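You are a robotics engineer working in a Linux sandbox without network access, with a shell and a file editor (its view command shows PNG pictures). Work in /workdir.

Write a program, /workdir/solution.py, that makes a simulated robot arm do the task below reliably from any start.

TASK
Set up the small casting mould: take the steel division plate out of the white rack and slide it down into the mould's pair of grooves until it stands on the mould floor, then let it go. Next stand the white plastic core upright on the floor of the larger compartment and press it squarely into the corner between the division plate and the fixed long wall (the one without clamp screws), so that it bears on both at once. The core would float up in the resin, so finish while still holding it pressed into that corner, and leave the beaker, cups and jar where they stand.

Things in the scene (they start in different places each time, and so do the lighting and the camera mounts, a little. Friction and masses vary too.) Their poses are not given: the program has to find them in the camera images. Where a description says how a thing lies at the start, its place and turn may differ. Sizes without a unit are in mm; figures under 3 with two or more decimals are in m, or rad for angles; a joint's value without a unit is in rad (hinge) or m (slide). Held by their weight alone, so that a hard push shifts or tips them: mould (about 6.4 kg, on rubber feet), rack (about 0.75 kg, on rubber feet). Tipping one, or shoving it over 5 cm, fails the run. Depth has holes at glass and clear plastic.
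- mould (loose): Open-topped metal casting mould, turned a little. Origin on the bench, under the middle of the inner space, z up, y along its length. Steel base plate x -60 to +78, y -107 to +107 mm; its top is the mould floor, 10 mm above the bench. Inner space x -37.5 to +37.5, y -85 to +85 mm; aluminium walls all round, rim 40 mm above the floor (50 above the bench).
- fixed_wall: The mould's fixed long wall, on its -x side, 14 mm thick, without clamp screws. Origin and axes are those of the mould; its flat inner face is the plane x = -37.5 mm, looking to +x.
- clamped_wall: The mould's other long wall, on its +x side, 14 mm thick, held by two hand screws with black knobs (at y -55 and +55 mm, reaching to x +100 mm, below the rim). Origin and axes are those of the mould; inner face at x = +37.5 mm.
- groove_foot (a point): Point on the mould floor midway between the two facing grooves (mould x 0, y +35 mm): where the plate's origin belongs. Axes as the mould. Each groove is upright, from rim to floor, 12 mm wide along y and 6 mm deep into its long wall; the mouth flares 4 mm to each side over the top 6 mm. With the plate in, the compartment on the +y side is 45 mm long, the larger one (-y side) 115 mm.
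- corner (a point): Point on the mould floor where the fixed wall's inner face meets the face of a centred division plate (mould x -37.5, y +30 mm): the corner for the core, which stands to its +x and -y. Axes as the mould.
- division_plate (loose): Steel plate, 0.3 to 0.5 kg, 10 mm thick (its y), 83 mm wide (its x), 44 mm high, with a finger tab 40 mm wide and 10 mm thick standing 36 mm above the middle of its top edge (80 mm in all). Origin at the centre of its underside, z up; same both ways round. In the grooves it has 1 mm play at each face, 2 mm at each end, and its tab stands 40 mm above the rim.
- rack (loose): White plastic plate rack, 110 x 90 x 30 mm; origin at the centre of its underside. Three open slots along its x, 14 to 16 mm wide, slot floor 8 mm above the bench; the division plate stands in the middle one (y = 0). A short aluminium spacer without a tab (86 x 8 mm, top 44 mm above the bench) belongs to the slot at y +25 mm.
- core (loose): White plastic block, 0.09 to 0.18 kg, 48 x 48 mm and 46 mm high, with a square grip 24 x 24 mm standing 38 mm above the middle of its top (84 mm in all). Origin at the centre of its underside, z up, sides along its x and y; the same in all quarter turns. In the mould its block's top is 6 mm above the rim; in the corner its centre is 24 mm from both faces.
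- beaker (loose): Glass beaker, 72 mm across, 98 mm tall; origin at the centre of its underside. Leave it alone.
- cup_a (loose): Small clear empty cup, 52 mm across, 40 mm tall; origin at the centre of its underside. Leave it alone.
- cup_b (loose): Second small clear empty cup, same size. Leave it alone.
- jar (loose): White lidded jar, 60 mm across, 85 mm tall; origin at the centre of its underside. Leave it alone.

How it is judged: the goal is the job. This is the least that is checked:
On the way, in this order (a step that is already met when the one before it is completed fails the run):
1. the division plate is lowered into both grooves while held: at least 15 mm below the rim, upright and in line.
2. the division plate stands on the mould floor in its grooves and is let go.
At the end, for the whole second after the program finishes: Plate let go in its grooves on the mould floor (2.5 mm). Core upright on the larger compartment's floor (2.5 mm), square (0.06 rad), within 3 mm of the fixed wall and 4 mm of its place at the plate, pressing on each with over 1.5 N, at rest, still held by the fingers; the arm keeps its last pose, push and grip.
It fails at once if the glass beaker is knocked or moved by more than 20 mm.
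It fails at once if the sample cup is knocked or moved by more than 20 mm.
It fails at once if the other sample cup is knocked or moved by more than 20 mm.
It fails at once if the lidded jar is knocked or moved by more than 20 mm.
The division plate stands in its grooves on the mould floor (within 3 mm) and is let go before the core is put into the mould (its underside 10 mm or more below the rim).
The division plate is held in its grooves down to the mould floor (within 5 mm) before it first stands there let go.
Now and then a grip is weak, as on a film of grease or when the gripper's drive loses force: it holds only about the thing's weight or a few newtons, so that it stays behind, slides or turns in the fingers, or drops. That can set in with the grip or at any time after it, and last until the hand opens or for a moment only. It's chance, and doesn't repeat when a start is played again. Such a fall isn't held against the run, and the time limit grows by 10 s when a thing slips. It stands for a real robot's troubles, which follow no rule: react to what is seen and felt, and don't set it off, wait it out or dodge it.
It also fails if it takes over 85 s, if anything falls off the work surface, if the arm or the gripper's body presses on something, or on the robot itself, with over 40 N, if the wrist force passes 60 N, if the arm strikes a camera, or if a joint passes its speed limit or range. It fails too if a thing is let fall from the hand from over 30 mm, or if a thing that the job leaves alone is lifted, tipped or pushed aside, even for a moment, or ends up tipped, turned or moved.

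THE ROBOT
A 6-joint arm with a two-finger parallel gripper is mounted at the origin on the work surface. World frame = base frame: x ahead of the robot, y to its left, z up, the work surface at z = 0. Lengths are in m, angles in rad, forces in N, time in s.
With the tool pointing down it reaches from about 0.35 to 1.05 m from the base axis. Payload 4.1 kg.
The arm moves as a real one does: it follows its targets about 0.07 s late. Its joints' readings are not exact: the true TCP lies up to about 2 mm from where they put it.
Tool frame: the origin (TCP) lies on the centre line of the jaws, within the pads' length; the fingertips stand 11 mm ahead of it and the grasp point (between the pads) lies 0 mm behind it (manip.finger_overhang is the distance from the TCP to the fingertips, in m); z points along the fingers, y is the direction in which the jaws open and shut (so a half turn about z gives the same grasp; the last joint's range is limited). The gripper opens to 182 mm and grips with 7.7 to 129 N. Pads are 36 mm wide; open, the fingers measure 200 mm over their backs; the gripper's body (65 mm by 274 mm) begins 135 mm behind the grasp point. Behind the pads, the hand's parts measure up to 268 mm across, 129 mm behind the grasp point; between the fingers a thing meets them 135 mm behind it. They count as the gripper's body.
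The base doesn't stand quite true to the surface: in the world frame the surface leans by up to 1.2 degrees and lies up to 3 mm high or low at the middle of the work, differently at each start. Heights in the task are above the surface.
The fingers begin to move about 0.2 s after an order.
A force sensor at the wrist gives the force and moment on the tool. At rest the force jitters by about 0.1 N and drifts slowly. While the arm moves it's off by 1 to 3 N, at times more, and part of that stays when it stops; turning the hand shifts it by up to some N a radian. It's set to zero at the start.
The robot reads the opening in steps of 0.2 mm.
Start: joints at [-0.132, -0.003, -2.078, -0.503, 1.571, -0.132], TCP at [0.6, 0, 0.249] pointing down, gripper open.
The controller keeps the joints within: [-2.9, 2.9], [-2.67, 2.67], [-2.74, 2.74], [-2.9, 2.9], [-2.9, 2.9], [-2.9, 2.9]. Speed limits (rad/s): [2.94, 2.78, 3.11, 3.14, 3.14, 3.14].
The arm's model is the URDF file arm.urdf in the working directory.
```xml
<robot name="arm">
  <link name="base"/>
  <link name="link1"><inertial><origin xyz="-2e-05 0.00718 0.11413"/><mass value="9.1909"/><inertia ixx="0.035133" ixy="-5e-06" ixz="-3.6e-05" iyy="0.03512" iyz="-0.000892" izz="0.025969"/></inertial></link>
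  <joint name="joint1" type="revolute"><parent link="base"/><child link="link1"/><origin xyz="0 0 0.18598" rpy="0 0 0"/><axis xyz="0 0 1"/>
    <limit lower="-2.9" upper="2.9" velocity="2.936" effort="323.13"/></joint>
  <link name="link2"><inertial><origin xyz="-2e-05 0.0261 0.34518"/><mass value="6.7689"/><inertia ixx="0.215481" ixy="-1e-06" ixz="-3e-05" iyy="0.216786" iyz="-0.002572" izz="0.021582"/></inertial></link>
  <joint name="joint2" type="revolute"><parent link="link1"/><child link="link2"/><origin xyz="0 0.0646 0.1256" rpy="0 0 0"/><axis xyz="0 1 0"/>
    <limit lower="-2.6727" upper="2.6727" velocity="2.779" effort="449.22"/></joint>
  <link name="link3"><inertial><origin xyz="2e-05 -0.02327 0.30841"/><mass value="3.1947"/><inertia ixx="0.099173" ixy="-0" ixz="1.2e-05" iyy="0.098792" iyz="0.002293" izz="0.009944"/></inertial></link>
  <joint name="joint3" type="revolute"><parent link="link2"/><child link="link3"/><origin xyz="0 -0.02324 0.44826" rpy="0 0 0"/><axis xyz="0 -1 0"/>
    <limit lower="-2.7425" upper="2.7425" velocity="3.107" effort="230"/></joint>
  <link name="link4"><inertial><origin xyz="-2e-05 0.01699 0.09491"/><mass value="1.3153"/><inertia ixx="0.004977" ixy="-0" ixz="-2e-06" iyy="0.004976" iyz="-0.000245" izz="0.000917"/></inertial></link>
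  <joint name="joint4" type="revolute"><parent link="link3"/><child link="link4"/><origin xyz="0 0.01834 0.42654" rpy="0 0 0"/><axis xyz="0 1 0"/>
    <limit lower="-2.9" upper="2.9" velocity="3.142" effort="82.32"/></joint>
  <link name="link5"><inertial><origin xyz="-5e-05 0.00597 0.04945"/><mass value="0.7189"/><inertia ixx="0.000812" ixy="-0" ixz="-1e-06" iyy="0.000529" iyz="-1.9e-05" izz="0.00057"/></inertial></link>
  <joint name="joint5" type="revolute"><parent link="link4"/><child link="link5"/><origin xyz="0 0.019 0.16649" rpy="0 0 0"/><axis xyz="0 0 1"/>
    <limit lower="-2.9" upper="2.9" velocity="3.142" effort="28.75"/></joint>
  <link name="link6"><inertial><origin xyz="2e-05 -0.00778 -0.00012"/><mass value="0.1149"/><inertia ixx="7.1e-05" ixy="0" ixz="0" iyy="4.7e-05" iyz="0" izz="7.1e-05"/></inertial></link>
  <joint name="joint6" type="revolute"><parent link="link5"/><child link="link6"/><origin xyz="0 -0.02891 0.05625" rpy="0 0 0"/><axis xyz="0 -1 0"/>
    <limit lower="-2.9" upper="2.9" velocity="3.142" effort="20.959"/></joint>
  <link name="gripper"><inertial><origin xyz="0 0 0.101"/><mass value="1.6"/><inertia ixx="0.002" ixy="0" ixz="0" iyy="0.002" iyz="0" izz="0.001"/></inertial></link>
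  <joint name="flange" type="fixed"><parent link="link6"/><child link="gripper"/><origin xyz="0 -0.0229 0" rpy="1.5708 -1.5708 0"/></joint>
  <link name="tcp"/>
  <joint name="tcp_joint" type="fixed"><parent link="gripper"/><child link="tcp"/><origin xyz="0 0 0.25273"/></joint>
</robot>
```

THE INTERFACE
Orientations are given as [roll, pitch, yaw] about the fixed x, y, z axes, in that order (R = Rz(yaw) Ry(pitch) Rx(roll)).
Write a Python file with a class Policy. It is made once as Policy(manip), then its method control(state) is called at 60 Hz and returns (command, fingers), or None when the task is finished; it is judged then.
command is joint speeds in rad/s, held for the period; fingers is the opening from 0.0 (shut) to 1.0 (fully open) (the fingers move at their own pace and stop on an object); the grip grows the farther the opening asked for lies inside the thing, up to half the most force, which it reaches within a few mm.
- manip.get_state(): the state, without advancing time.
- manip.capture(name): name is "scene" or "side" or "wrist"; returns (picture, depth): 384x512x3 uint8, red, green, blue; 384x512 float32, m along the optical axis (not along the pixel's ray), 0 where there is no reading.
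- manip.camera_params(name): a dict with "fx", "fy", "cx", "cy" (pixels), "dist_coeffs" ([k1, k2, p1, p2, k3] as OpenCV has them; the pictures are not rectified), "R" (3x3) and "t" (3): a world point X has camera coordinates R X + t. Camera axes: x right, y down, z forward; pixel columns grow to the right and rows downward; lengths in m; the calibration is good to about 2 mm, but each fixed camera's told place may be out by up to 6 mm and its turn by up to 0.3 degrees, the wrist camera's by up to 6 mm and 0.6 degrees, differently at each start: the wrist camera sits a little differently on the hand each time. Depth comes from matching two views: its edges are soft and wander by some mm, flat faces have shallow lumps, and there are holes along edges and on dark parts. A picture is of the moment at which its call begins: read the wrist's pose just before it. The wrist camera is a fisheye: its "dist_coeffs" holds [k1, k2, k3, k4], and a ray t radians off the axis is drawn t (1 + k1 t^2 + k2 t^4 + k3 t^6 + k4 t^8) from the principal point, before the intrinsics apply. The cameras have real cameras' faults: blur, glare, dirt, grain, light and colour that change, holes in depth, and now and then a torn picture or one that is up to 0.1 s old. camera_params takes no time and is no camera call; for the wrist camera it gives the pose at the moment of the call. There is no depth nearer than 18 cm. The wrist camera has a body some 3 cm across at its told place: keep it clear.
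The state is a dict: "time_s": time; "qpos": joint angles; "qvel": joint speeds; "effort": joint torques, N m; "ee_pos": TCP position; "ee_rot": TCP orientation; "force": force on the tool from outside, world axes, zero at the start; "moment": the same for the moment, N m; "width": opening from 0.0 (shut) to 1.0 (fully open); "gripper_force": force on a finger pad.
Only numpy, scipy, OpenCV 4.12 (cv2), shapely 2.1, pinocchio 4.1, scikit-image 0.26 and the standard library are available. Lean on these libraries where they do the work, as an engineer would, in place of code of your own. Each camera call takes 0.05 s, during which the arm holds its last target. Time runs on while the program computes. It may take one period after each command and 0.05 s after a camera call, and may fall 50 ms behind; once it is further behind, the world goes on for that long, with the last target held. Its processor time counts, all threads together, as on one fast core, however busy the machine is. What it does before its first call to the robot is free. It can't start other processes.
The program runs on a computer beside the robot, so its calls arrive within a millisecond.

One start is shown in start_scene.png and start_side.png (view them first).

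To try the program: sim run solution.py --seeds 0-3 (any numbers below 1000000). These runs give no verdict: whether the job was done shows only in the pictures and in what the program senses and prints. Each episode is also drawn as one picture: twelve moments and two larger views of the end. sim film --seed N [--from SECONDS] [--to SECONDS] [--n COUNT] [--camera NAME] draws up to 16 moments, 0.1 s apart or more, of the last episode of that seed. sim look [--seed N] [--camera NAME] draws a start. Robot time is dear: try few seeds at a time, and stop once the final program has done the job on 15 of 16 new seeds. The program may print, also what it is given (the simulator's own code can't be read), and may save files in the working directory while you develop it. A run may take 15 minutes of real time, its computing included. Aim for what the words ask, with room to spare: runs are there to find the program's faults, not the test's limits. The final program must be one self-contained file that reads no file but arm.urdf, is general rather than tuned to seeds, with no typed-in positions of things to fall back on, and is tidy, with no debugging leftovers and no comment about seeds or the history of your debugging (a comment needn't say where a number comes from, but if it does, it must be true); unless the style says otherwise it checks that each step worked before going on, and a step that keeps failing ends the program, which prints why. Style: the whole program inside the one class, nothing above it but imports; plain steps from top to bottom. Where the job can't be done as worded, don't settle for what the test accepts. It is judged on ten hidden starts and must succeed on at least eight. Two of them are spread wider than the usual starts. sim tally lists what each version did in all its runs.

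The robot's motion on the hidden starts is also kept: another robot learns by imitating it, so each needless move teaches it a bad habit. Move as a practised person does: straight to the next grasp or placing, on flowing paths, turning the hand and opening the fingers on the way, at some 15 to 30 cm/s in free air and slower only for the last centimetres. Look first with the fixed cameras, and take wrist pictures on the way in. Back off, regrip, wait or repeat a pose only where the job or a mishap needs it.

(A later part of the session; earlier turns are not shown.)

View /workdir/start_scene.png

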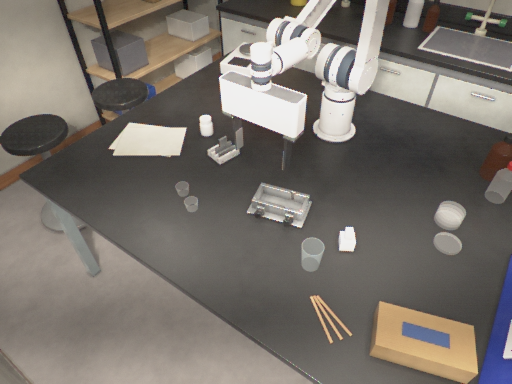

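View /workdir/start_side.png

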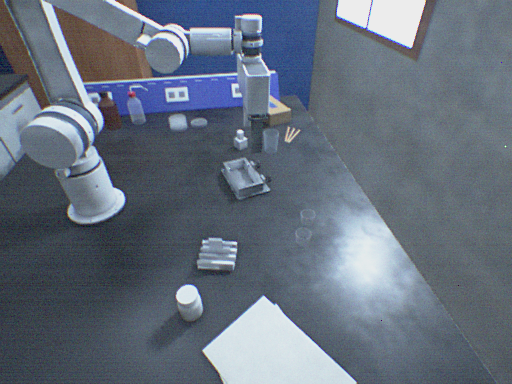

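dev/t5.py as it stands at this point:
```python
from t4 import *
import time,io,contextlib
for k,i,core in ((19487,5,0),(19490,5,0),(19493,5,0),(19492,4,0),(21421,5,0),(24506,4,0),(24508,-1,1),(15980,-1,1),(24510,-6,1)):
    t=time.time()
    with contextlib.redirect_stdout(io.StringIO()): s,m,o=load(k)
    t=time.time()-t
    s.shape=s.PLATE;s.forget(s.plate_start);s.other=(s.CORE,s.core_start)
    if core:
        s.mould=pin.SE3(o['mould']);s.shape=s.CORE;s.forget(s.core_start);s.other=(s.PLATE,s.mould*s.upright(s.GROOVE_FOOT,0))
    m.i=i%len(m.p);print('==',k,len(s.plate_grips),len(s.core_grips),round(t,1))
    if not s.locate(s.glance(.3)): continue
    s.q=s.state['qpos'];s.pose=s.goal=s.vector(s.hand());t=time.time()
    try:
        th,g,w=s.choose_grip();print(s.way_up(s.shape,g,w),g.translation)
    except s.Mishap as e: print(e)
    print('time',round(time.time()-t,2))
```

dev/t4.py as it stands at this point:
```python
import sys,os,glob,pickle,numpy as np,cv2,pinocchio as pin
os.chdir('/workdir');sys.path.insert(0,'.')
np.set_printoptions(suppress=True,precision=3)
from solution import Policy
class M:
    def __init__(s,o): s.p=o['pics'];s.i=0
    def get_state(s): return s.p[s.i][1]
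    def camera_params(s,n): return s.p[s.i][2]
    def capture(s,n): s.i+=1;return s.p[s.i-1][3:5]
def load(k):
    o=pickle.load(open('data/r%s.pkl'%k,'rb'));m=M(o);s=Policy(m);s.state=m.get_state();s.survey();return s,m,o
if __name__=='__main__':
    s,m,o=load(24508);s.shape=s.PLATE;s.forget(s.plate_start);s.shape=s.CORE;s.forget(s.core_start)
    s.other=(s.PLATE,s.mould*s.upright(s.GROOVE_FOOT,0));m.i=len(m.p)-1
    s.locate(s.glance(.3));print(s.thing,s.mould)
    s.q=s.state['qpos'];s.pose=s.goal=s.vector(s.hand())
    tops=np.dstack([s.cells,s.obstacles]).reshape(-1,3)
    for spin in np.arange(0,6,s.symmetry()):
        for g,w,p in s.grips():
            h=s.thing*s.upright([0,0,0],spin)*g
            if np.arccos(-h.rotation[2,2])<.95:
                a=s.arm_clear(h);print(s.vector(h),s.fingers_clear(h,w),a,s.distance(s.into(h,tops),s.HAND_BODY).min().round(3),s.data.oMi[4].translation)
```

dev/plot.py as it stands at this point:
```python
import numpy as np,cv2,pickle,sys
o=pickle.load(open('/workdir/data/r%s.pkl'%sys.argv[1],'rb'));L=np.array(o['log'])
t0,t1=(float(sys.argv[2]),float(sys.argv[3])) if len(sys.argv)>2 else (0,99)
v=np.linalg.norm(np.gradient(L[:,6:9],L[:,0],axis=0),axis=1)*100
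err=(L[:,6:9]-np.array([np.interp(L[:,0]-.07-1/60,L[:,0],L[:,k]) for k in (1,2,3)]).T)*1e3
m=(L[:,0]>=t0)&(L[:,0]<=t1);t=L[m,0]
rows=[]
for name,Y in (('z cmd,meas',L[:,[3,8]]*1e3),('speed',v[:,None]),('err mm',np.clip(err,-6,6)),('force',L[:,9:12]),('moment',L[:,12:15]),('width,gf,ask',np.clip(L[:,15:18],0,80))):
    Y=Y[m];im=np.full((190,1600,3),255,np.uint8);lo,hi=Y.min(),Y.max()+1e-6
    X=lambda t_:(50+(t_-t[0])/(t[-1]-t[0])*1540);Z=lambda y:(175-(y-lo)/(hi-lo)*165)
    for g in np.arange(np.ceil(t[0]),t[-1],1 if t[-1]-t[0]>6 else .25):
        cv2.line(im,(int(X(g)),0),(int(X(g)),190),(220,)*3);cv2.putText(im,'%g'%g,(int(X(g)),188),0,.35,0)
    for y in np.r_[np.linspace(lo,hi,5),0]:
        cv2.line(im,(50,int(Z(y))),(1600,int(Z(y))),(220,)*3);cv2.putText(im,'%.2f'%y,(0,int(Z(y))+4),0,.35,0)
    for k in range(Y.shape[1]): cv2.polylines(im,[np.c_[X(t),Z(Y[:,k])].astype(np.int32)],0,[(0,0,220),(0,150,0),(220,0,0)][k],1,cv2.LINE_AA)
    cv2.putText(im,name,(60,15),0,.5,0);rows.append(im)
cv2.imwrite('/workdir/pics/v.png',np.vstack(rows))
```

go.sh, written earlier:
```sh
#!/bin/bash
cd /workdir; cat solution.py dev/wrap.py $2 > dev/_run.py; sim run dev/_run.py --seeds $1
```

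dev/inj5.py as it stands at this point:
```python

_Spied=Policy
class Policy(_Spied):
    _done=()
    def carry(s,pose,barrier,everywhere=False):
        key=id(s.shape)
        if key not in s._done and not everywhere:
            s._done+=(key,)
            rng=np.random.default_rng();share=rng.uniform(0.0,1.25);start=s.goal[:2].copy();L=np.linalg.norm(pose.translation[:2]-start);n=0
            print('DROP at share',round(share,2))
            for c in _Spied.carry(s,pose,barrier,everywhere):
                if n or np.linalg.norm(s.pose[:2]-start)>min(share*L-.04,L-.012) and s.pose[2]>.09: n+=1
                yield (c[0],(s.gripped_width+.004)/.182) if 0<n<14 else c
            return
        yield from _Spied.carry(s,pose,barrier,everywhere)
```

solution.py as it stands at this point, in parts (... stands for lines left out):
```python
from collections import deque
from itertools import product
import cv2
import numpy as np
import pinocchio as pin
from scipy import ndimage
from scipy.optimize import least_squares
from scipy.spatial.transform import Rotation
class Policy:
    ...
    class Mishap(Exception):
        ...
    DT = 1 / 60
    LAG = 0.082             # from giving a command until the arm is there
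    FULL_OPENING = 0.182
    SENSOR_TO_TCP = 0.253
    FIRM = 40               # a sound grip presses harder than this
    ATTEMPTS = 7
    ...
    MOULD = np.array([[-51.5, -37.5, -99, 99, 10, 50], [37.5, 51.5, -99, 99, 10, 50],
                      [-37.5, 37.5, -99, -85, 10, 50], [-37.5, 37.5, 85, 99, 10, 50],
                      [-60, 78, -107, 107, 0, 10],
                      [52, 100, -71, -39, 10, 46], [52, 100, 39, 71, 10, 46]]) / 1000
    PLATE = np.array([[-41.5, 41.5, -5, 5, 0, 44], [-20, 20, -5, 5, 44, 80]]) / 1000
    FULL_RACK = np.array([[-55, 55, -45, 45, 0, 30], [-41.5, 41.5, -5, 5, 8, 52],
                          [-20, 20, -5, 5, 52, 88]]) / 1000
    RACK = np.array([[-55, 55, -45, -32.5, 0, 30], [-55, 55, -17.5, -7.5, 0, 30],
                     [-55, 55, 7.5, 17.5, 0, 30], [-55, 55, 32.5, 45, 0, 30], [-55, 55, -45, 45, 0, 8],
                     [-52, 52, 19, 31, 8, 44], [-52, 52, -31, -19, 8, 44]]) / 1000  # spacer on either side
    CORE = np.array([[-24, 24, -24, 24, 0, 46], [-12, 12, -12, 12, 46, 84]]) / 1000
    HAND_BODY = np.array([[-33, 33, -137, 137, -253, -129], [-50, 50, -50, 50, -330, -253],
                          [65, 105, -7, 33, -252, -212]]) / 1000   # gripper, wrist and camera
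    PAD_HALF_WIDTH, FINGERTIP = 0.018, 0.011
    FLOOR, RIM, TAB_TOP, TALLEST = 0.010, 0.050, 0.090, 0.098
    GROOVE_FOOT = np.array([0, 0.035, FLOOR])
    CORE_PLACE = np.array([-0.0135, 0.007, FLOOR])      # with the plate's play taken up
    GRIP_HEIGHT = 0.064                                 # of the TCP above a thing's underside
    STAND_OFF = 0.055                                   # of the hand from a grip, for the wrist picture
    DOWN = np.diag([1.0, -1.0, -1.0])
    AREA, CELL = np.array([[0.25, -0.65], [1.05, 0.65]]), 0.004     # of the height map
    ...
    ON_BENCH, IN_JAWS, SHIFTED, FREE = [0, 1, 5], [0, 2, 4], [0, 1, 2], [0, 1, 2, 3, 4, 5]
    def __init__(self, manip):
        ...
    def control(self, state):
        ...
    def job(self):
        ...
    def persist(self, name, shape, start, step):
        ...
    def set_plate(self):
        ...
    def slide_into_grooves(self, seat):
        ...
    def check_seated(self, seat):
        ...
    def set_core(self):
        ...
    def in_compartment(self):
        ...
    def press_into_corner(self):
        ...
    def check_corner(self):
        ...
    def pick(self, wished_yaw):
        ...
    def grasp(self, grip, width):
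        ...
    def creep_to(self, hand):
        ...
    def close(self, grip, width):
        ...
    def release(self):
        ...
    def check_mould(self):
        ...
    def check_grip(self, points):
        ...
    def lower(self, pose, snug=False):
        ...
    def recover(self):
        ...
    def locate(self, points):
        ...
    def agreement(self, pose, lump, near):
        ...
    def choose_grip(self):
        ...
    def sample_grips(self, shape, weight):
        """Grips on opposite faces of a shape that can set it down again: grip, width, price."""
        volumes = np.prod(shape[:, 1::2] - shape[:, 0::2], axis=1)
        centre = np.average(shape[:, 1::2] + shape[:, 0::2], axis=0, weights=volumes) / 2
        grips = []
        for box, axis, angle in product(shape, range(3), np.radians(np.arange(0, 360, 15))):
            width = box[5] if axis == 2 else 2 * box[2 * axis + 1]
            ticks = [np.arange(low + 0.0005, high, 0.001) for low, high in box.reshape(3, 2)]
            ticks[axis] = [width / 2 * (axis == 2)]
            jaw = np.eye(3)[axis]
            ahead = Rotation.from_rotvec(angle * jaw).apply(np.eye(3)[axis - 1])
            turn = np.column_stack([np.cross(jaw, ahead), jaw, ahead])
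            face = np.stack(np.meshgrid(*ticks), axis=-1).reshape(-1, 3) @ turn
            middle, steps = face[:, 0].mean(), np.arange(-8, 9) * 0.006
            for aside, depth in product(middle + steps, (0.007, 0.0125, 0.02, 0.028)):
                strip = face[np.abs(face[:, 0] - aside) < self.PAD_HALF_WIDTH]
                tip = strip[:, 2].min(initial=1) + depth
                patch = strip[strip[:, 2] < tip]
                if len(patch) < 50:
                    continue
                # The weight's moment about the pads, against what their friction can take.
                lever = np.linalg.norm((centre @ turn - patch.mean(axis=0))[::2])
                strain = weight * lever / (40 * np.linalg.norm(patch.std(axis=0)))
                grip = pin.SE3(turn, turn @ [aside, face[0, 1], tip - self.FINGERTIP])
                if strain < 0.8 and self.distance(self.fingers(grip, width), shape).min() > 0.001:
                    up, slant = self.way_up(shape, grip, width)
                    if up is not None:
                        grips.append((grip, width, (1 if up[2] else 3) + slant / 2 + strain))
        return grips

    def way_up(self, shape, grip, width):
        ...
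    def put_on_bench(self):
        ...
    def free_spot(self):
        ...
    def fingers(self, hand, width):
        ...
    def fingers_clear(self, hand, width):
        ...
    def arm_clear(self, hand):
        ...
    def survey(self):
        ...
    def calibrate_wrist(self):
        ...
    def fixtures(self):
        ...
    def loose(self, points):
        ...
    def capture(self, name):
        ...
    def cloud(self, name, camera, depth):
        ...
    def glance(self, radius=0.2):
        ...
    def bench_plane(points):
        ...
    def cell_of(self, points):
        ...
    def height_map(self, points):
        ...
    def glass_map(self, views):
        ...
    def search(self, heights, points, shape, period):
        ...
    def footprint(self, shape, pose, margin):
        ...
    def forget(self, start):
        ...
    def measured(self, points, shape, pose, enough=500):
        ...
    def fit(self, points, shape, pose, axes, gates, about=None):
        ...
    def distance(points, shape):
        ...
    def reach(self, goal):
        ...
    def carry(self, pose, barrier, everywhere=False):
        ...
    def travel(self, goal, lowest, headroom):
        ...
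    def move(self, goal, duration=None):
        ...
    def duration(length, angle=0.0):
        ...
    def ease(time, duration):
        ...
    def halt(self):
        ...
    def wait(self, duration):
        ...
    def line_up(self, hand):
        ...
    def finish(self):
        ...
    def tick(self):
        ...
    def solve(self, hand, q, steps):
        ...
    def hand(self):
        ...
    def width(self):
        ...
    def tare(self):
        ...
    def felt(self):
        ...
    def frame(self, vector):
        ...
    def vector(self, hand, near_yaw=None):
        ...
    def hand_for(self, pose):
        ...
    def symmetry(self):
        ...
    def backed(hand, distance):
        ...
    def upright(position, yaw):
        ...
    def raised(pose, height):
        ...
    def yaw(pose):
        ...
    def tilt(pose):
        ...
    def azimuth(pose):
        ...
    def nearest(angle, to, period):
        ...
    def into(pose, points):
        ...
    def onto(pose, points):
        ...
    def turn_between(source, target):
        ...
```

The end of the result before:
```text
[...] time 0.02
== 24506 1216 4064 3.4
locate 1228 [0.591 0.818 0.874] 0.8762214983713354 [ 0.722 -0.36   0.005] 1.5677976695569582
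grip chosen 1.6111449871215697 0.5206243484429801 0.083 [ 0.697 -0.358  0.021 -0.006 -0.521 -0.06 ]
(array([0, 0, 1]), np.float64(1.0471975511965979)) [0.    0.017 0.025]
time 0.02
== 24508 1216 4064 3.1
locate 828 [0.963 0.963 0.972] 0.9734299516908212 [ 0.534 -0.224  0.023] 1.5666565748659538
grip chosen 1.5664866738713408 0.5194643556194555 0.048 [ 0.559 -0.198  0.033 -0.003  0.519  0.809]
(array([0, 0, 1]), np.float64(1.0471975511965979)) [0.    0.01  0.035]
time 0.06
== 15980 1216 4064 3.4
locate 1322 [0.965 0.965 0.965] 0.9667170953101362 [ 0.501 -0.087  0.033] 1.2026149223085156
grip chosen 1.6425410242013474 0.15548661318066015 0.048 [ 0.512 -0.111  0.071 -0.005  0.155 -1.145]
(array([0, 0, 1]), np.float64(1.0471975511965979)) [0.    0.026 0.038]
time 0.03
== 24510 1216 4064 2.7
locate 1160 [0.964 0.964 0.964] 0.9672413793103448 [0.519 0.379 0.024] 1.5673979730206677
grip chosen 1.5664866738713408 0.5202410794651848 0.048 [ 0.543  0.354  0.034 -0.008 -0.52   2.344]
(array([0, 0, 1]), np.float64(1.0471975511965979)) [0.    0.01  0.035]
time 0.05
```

```bash
cd /workdir/dev; sed -i 's/if strain < 0.8 and/if strain < 1.2 and/' ../solution.py; OMP_NUM_THREADS=1 python3 t5.py | grep -v level | head -5; sed -i 's/share=rng.uniform(0.0,1.25)/share=rng.uniform(0.55,.95)/' inj5.py;  ./go.sh 31-34 dev/inj5.py | grep -v -e level -e lineup -e search -e '  cal' -e drawn  -e ' mould \['  -e ' check'
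```

```text
== 19487 1443 4064 3.5
locate 1244 [0.771 0.773 0.925] 0.9260450160771704 [ 0.528 -0.068  0.074] 2.348705948778009
grip chosen 3.911300460851374 0.8462535474728848 0.083 [ 0.53  -0.067  0.086 -0.375 -0.778 -1.124]
(array([0, 1, 0]), np.float64(0.0)) [ 0.     0.008 -0.008]
time 0.03
seed 31: ran (51.04 s, 0.62 s of it while the program computed)
  peaks (forces smoothed over 0.04 s; joint_speed as a share of its limit): {'wrist_N': 17.61, 'joint_speed': 0.68}
  printed:
    log 27507
    pick 261 [ 0.0008  0.0023  0.      0.     -0.     -0.0254]
    grip 64.26323890686035 0.009849341238471674 [-0.0009  0.0015  0.0001 -0.0002 -0.0007  0.0023]
    DROP at share 0.89
    5.2 s, plate: it slipped out of the fingers.
    locate 1126 [0.8242 0.952  0.9547] 0.9538188277087034 [ 0.5325 -0.045   0.0427] 1.5951933492405237
    grip chosen 2.161998904963191 0.9462114347493783 0.01 [ 0.5314  0.0005  0.0749 -0.8914 -0.3745 -0.2845]
    pick 255 [ 0.0008 -0.0005 -0.001  -0.0081  0.0081  0.0297]
    pick 253 [ 0.0012 -0.0008 -0.0001 -0.0349  0.0002  0.0429]
    pick 254 [ 0.0012 -0.0001 -0.0002 -0.0036  0.0017  0.0206]
    grip 64.60207140192105 0.009291831357048749 [-0.0008 -0.0002  0.0002  0.0002 -0.0012 -0.0008]
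    inhand 55 [-0.0005 -0.     -0.0019  0.      0.0254 -0.    ]
    pick 266 [0.0012 0.0002 0.     0.     0.     0.0118]
    grip 64.02342081069946 0.009849341238471674 [-0.0001 -0.0002 -0.0007  0.0013  0.0007  0.0003]
    inhand 250 [-0.0003 -0.      0.0006  0.      0.0143 -0.    ]
    seated True [0.0006 0.0343 0.0097] [-2.6477  0.4771  5.6583]
    pick 725 [-0.0045  0.0062  0.      0.     -0.     -0.1136]
    grip 64.47158932685852 0.023787088274044795 [ 0.     -0.0016 -0.0007  0.0015 -0.0013  0.0013]
    DROP at share 0.7
    27.7 s, core: it slipped out of the fingers.
    locate 730 [0.2918 0.2918 0.8986] 0.9013698630136986 [0.4732 0.0847 0.0245] 1.5624433639764166
    grip chosen 1.5664866738713408 0.5152563661870032 0.048 [ 0.4766  0.1199  0.0345 -0.004  -0.5152 -1.6653]
    pick 1307 [-0.0008 -0.0007 -0.0017 -0.0041  0.0056 -0.0004]
    grip 64.42009806632996 0.04776001317523057 [-0.     -0.     -0.0001 -0.      0.0001 -0.0001]
    inhand 1594 [-0.      0.0003 -0.0003  0.0014 -0.      0.    ]
    pick 655 [-0.0028  0.0007  0.      0.     -0.     -0.0006]
    grip 64.31291699409485 0.023787088274044795 [-0.0002 -0.0004 -0.0007  0.0021 -0.0003 -0.0001]
    inhand 781 [-0.     -0.      0.0003 -0.      0.0114 -0.    ]
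    floor True [-0.007  -0.0002  0.0096] [-0.5365  0.53    4.0313]
    pressed [13.2403  9.7036 -4.1173] [ 0.0003 -0.0005  0.0003]
    corner 784 [0.0003 0.0001 0.001 ] 0.005095689547148517 [0.0002 0.     0.063 ]
    Done: the plate stands in its grooves and the core is held in the corner.
    HOLD [13.2896 -9.7926 -4.3592] [13.6281 -9.4243 -3.8885]
seed 32: stopped at 85.00 s: out of time (85.0 s, 10.81 s of it while the program computed)
  peaks (forces smoothed over 0.04 s; joint_speed as a share of its limit): {'wrist_N': 11.75, 'joint_speed': 0.7}
  printed:
    log 27509
    pick 283 [ 0.006  -0.0025  0.      0.     -0.     -0.0057]
    grip 63.88309836387634 0.009849341238471674 [-0.0006 -0.0018 -0.0001  0.0013  0.     -0.0032]
    DROP at share 0.56
    4.8 s, plate: it slipped out of the fingers.
    locate 1068 [0.3755 0.397  0.9101] 0.9400749063670412 [0.5757 0.268  0.005 ] 1.5722584845685232
    grip chosen 1.6111449871215697 0.5251308439504385 0.083 [ 0.595   0.2528  0.0215 -0.0104  0.525  -0.6792]
    pick 1519 [-0.0008  0.0005 -0.0012  0.0019 -0.0012  0.0022]
    grip 65.01516914593651 0.08176811594202898 [ 0.      0.0001 -0.     -0.0001 -0.0001  0.0001]
    inhand 2323 [ 0.     -0.0001  0.0004  0.0019 -0.     -0.    ]
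    pick 303 [ 0.0011  0.0024  0.      0.     -0.     -0.0029]
    grip 64.14393067359924 0.009849341238471674 [-0.0001 -0.0022 -0.0007  0.      0.0002 -0.0031]
    inhand 246 [ 0.0007 -0.     -0.0001  0.     -0.0025 -0.    ]
    seated True [0.0007 0.0347 0.01  ] [-0.4495  0.1605  4.8781]
    pick 695 [ 0.0024 -0.003   0.      0.     -0.     -0.0588]
    grip 64.45134043693542 0.023787088274044795 [ 0.0003  0.0004 -0.0011 -0.0018  0.0016  0.0001]
    DROP at share 0.58
    27.8 s, core: it slipped out of the fingers.
    locate 377 [0.8515 0.8515 0.8515] 0.8461538461538461 [ 0.3332 -0.0279  0.0008] 0.010534549970743717
    pick 611 [-0.0026  0.0002  0.      0.     -0.     -0.0048]
    grip 0.0 0.013937747035573123 [-0.0202 -0.1001  0.0604  0.1457 -0.0294  0.0003]
    32.9 s, core: the grip is not firm.
    locate 715 [0.6965 0.9413 0.9413] 0.9342657342657342 [ 0.3452 -0.008   0.0232] 1.5696702973146006
    grip chosen 3.2639060451855895 0.513102010128571 0.084 [ 0.3239 -0.0442  0.0222 -0.0013  0.5131 -0.519 ]
    pick 776 [-0.0006  0.001   0.0017  0.0117 -0.0114  0.0022]
    grip 0.0 0.07396297760210804 [-0.0751  0.0106  0.0867 -0.0113 -0.146   0.0082]
    41.9 s, core: the grip is not firm.
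    locate 98 [0.1735 0.1735 0.3265] 0.3163265306122449 [ 0.3354 -0.0468 -0.0291] 0.4906822648434958
    locate 554 [0.8177 0.8177 0.8177] 0.8104693140794224 [ 0.3445 -0.008   0.0242] 1.5755243517076762
    grip chosen 3.2639060451855895 0.503124552551822 0.084 [ 0.3225 -0.0437  0.0229  0.0054  0.5031 -0.5351]
    pick 771 [-0.0003 -0.0001  0.0012 -0.0012  0.0198 -0.0139]
    grip 0.0 0.07396297760210804 [-0.0745  0.01    0.087  -0.0116 -0.1459  0.0071]
    52.1 s, core: the grip is not firm.
    locate 109 [0.2661 0.2661 0.2661] 0.2660550458715596 [ 0.35   -0.0233 -0.0364] 0.03553767040146332
    locate 531 [0.7665 0.7665 0.7684] 0.7796610169491526 [ 0.3443 -0.0098  0.0241] 1.5707321294532148
    locate 578 [0.8235 0.8287 0.8287] 0.814878892733564 [ 0.3454 -0.0094  0.0237] 1.569010741455393
    grip chosen 3.2639060451855895 0.47602318361896334 0.084 [ 0.3242 -0.0456  0.0226 -0.002   0.476  -0.5154]
    pick 779 [-0.0016  0.0004 -0.0016  0.003  -0.0009 -0.0438]
    grip 0.0 0.07396297760210804 [-0.0743  0.0105  0.0872 -0.0123 -0.1461  0.0073]
    65.8 s, core: the grip is not firm.
    locate 94 [0.0426 0.6277 0.6277] 0.6170212765957448 [ 0.328  -0.0552 -0.0241] 0.65599151125165
    locate 539 [0.7996 0.8015 0.8015] 0.7940630797773656 [ 0.343  -0.0089  0.0245] 1.5847268451707013
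    grip chosen 3.2639060451855895 0.5121708397781751 0.084 [ 0.3218 -0.0451  0.0227  0.016   0.5119 -0.5058]
    pick 785 [ 0.0008 -0.0009 -0.0008 -0.0262 -0.0078 -0.0109]
    grip 0.0 0.07396297760210804 [-0.0739  0.0101  0.0874 -0.0125 -0.1459  0.0061]
    76.0 s, core: the grip is not firm.
    locate 86 [0.5116 0.5116 0.5116] 0.47674418604651164 [ 0.3335 -0.0514 -0.027 ] 0.5701629220990752
    locate 539 [0.8404 0.8423 0.8423] 0.8385899814471243 [ 0.343  -0.0085  0.0237] 1.563708218980814
    grip chosen 3.2639060451855895 0.5128595400741899 0.084 [ 0.3215 -0.0446  0.0229 -0.0081  0.5128 -0.5259]
    pick 767 [ 0.0006 -0.      0.0004 -0.0014  0.0101 -0.0149]
seed 33: ran (98.82 s, 3.62 s of it while the program computed)
  peaks (forces smoothed over 0.04 s; joint_speed as a share of its limit): {'wrist_N': 25.77, 'joint_speed': 0.76}
  printed:
    log 27510
    pick 280 [ 0.0016 -0.0016  0.      0.      0.      0.0459]
    grip 64.4300901889801 0.009849341238471674 [ 0.0003 -0.0001 -0.0012 -0.0003  0.0012  0.0001]
    DROP at share 0.86
    5.1 s, plate: it slipped out of the fingers.
    locate 1222 [0.4656 0.9124 0.9141] 0.9206219312602292 [0.5701 0.0398 0.0406] 1.7552928796161225
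    grip chosen 3.6582662998842803 0.5220263355813061 0.044 [ 0.5998  0.0701  0.0634 -0.2086 -0.4821  0.214 ]
    pick 953 [-0.0024 -0.0012  0.0011 -0.0007  0.016   0.0039]
    grip 64.51113341857763 0.043299934123847174 [-0.001  -0.0001  0.0002 -0.0001 -0.0018 -0.0003]
    inhand 449 [-0.0004 -0.0003  0.     -0.     -0.     -0.0061]
    grip chosen 1.6111449871215697 0.5235987755982985 0.083 [ 0.7706  0.0146  0.0216  0.     -0.5236 -1.5319]
    pick 1874 [-0.0011  0.0001 -0.0041 -0.0032  0.0166 -0.0056]
    grip 64.81100166713986 0.08176811594202898 [-0.0004  0.0002  0.0002 -0.0005 -0.0007 -0.0003]
    inhand 2029 [ 0.      0.0001 -0.0001  0.0001 -0.      0.    ]
    pick 263 [-0.0002 -0.0019  0.      0.      0.      0.0094]
    grip 64.33273315429688 0.009849341238471674 [-0.0002 -0.0003 -0.0007  0.0004 -0.0002 -0.0001]
    inhand 242 [ 0.0003 -0.     -0.0001 -0.     -0.0036 -0.    ]
    seated True [0.0006 0.035  0.0099] [-1.6908 -0.3335  8.1913]
    pick 703 [-0.0008  0.001   0.      0.     -0.     -0.0066]
    grip 64.41719055175781 0.023787088274044795 [ 0.      0.0001 -0.0004 -0.0009  0.0008 -0.0008]
    DROP at share 0.92
    36.6 s, core: it slipped out of the fingers.
    locate 800 [0.8862 0.8862 0.8862] 0.8925 [0.582  0.0712 0.0344] 1.5718778557206017
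    grip chosen 1.754215598153687 0.7865173835805082 0.024 [ 0.5502  0.0177  0.057   0.0123 -0.7864  1.0237]
    pick 1176 [-0.0005 -0.0002 -0.0018 -0.004  -0.001   0.0022]
    41.2 s, core: the hand ran into something.
    locate 1448 [0.4786 0.8115 0.8122] 0.8080110497237569 [0.5744 0.0741 0.0343] 1.5728720184734557
    grip chosen 3.082356030882898 0.005946359220074168 0.046 [ 0.5617  0.0549  0.0617 -0.0021  0.0056  2.5641]
    pick 1156 [-0.001   0.0003 -0.0011 -0.     -0.0023  0.003 ]
    grip 64.5152235031128 0.045529973649538875 [ 0.0002 -0.0002  0.0003 -0.0002  0.0009  0.0003]
    inhand 1287 [-0.0003 -0.      0.      0.      0.     -0.0062]
    grip chosen 1.5664866738713408 0.5235987755982985 0.048 [ 0.7702  0.0255  0.0336  0.     -0.5236 -1.5319]
    pick 1328 [ 0.0002  0.0001 -0.0009 -0.0055 -0.007   0.0023]
    grip 64.40220952033997 0.04776001317523057 [-0.0001  0.0004  0.0003 -0.0007  0.0005 -0.0005]
    inhand 1576 [ 0.      0.0016 -0.0021  0.0314  0.     -0.    ]
    pick 690 [-0.002  -0.0019  0.      0.      0.      0.0039]
    grip 64.40857529640198 0.023787088274044795 [-0.0001 -0.0003 -0.0007  0.0003 -0.0007 -0.0001]
    inhand 734 [ 0.0001  0.     -0.0001 -0.     -0.0055  0.    ]
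    floor True [-0.0071  0.0005  0.0099] [-2.1791  0.5893  4.4882]
    72.3 s, core: it slides in the fingers.
    locate 785 [0.6637 0.665  0.665 ] 0.664968152866242 [0.5504 0.0844 0.0102] 0.013404806231217758
    locate 509 [0.831  0.835  0.8369] 0.831041257367387 [0.5506 0.0825 0.0103] 0.019568426132326712
    pick 513 [0.0007 0.0002 0.     0.     0.     0.0783]
    grip 64.67793703079224 0.023787088274044795 [ 0.0002  0.0001 -0.0004 -0.0008  0.0006  0.0002]
    floor True [-0.0052  0.0009  0.0098] [-1.062   0.9222  4.3282]
    81.2 s, core: it slides in the fingers.
    locate 884 [0.6505 0.6505 0.6527] 0.6561085972850679 [0.5486 0.0818 0.0104] 0.008795585167681313
    locate 694 [0.6023 0.6124 0.6196] 0.6455331412103746 [0.5485 0.081  0.0102] 0.010487635953208065
    locate 745 [0.5087 0.5235 0.5262] 0.5342281879194631 [0.5466 0.0828 0.0103] 0.012538196617289856
    86.2 s, core: it cannot be found.
    locate 642 [0.6137 0.6153 0.6168] 0.6246105919003115 [0.5476 0.0814 0.0103] 0.010213939914612585
    locate 805 [0.441 0.441 0.441] 0.4832298136645963 [0.5458 0.0795 0.0101] 0.010870986869614824
    locate 662 [0.6178 0.6178 0.6178] 0.622356495468278 [0.5498 0.0813 0.0104] 0.020398312648574356
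    91.7 s, core: it cannot be found.
    locate 780 [0.4218 0.4231 0.4269] 0.43333333333333335 [0.5487 0.0814 0.0104] 0.005400511956215641
    locate 645 [0.6233 0.6233 0.6233] 0.648062015503876 [0.5491 0.0824 0.0105] 0.01287948864668443
    locate 786 [0.4796 0.486  0.4885] 0.5038167938931297 [0.5459 0.0817 0.0102] 0.01789848182815362
    97.2 s, core: it cannot be found.
    Stopped: the core could not be set in 7 attempts.
seed 34: ran (49.87 s, 1.0 s of it while the program computed)
  peaks (forces smoothed over 0.04 s; joint_speed as a share of its limit): {'wrist_N': 18.65, 'joint_speed': 0.7}
  printed:
    log 27512
    pick 279 [-0.0027  0.0013  0.      0.     -0.     -0.0439]
    grip 64.63856220245361 0.009849341238471674 [-0.0001  0.0001 -0.0008 -0.0005  0.0008 -0.0006]
    DROP at share 0.6
    6.0 s, plate: it slipped out of the fingers.
    locate 1127 [0.8039 0.9219 0.9237] 0.9228039041703638 [0.5806 0.209  0.0049] 1.4364933336712387
    grip chosen 2.1130382731273345 0.3893779541708462 0.04 [ 0.592   0.1692  0.0275 -0.0091  0.3893 -1.3018]
    pick 883 [ 0.0005  0.0006 -0.0002  0.0018 -0.005   0.0088]
    grip 65.14873457083013 0.03828234519104084 [ 0.0008  0.0006  0.0017 -0.0013  0.0002  0.0005]
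    inhand 1009 [-0.      0.0012 -0.0019  0.023  -0.      0.    ]
    pick 295 [0.0019 0.0017 0.     0.     0.     0.01  ]
    grip 64.33320879936218 0.009849341238471674 [ 0.0001  0.0007 -0.001   0.0008  0.0007  0.0014]
    inhand 256 [-0.0002 -0.     -0.0001 -0.     -0.0006 -0.    ]
    seated True [0.0012 0.0368 0.0102] [-1.1182 -8.5032  4.3659]
    pick 668 [-0.0015 -0.0035  0.      0.      0.      0.0152]
    grip 64.45841789245605 0.023787088274044795 [ 0.0003  0.     -0.0009 -0.0007  0.0015 -0.0002]
    DROP at share 0.56
    27.8 s, core: it slipped out of the fingers.
    locate 973 [0.9476 0.9476 0.9476] 0.9486125385405961 [0.5687 0.0234 0.0322] 1.128483895424113
    grip chosen 1.691542276075908 0.08129300008794119 0.024 [ 0.6278  0.031   0.0702 -0.0011  0.0813  0.127 ]
    pick 800 [-0.001  -0.0008  0.0003 -0.0042  0.0053 -0.0009]
    grip 64.48875546455383 0.023787088274044795 [-0.0004 -0.0002  0.0004  0.0002 -0.0009 -0.0001]
    inhand 314 [ 0.      0.0007  0.0003  0.0058 -0.      0.    ]
    pick 669 [0.0011 0.     0.     0.     0.     0.0079]
    grip 64.31597828865051 0.023787088274044795 [ 0.0002  0.0002 -0.0006  0.      0.0001  0.0005]
    inhand 807 [-0.0003 -0.      0.0004  0.      0.0121 -0.    ]
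    floor True [-0.0068 -0.0003  0.0097] [-1.1744  0.2607  5.4874]
    pressed [12.5529 10.9603 -3.0713] [-0.0002 -0.0011  0.0002]
    corner 811 [-0.0002  0.0009  0.0007] 0.004569527134111631 [0.0005 0.     0.0629]
    Done: the plate stands in its grooves and the core is held in the corner.
    HOLD [ 12.2627 -11.3021  -3.243 ] [ 12.7486 -10.7748  -2.8481]
4 run
```

```bash
cd /workdir/dev; cat > t6.py <<'E'
from t4 import *
import io,contextlib
with contextlib.redirect_stdout(io.StringIO()): s,m,o=load(27510)
s.mould=pin.SE3(o['mould']);print(s.mould.translation,s.yaw(s.mould))
for i in range(3,len(m.p)):
    m.i=i
    with contextlib.redirect_stdout(io.StringIO()): P=s.glance(.3)
    r,n=s.fit(P[(P[:,2]>.016)&(P[:,2]<.054)],s.MOULD[:4],s.mould,s.ON_BENCH,(.015,.003))
    p,k=s.fit(P[P[:,2]>.06],s.PLATE,s.mould*s.upright(s.GROOVE_FOOT,0),s.SHIFTED,(.008,.003))
    print(round(s.state['time_s'],1),n,pin.log6(s.mould.actInv(r)).vector[[0,1,5]]*1e3,k,s.mould.actInv(p).translation*1e3)
R=[]
for f in glob.glob('data/r*.pkl'):
    L=np.array(pickle.load(open(f,'rb'))['log']);g=np.flatnonzero(L[:,16]>40)
    if len(g):R.append(np.hypot(*L[g[0],6:8]))
print(np.sort(R))
E
python3 t6.py; python3 plot.py 27510 68 82
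```

View /workdir/pics/v.png

```text
[0.566 0.071 0.   ] -0.20573745357487422
2.1 2129 [3.268 2.454 2.439] 0 [ 0. 35. 10.]
6.9 2287 [-0.196 -0.433 -4.192] 0 [ 0. 35. 10.]
8.6 1290 [ 5.083 -0.575 53.075] 0 [ 0. 35. 10.]
14.0 0 [0. 0. 0.] 0 [ 0. 35. 10.]
18.3 2950 [0.611 0.119 3.314] 0 [ 0. 35. 10.]
23.9 578 [-1.002  4.769  8.683] 0 [ 0. 35. 10.]
27.4 1252 [1.735 1.809 9.639] 0 [ 0. 35. 10.]
30.0 2486 [ 0.008 -0.014  0.139] 0 [ 0. 35. 10.]
32.4 3396 [ 0.159 -0.028  2.758] 267 [ 1.205 34.826 10.15 ]
34.1 1271 [-1.787 -1.472 -0.441] 57 [-0.936 34.848 10.   ]
38.4 2402 [1.305 0.46  2.912] 138 [ 2.155 35.587 10.36 ]
40.2 1890 [ 1.962  3.04  -4.533] 368 [ 3.507 36.609  9.983]
43.3 3009 [ -6.507   1.928 -44.189] 237 [-4.156 37.186 10.03 ]
45.7 2669 [ -7.117   2.208 -41.61 ] 217 [-4.802 37.444 10.567]
51.7 0 [0. 0. 0.] 0 [ 0. 35. 10.]
55.9 2280 [  6.318   1.794 -38.556] 0 [ 0. 35. 10.]
61.3 3505 [  6.419   6.663 -40.414] 366 [-4.806 39.669 11.21 ]
65.9 3374 [-0.623  4.79  56.756] 335 [-4.56  38.843  9.478]
68.5 1526 [-4.621  1.646 -5.494] 189 [-5.89  37.158 10.356]
73.1 1847 [ -7.543   1.217 -45.764] 254 [-4.861 38.093 10.126]
74.8 2416 [ -6.573   2.144 -44.043] 151 [-3.931 38.188  9.849]
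76.1 1571 [-4.209  1.855 -0.42 ] 209 [-6.71  37.519 10.163]
82.0 1829 [ -7.376   0.117 -44.32 ] 256 [-9.015 37.366 10.013]
83.8 2386 [ -6.442   2.042 -43.783] 129 [-7.744 36.67  10.116]
86.2 1977 [ -7.87    1.322 -44.821] 121 [-7.615 35.932  9.9  ]
87.7 1816 [ -8.14    1.673 -44.749] 117 [-7.555 36.177 10.436]
89.3 1957 [ -7.795   1.466 -44.995] 125 [-7.511 36.193 10.101]
91.7 1887 [ -6.635   2.297 -41.077] 103 [-7.574 36.706  9.562]
93.3 1688 [ -7.287   2.322 -44.643] 134 [-8.621 35.775  9.723]
94.9 1897 [ -6.507   2.088 -42.209] 108 [-7.563 36.68   9.824]
97.2 1958 [ -7.87    1.411 -43.081] 122 [-7.319 35.764 10.016]
[0.457 0.458 0.461 0.467 0.474 0.51  0.531 0.54  0.559 0.563 0.568 0.568
 0.569 0.573 0.573 0.576 0.578 0.578 0.579 0.597 0.609 0.609 0.611 0.612
 0.612 0.612 0.62  0.621 0.631 0.631 0.644 0.644 0.646 0.648 0.65  0.662
 0.662 0.663 0.698 0.698 0.699 0.706]
```

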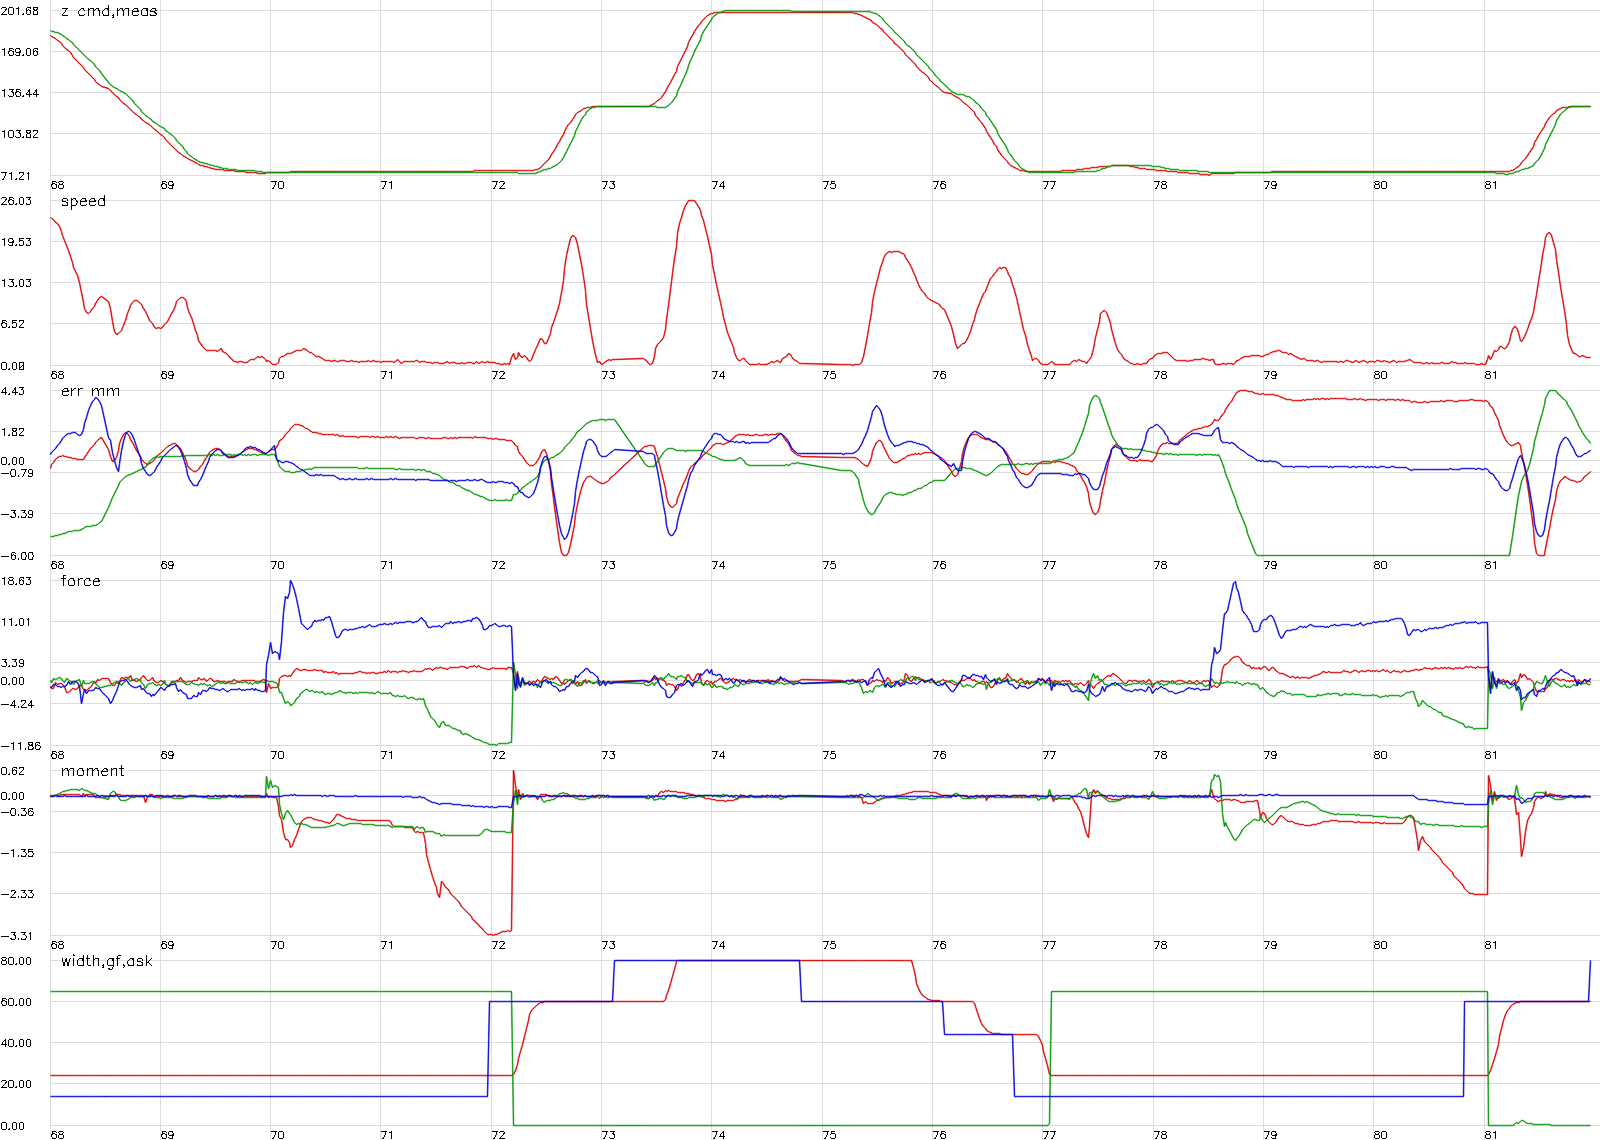

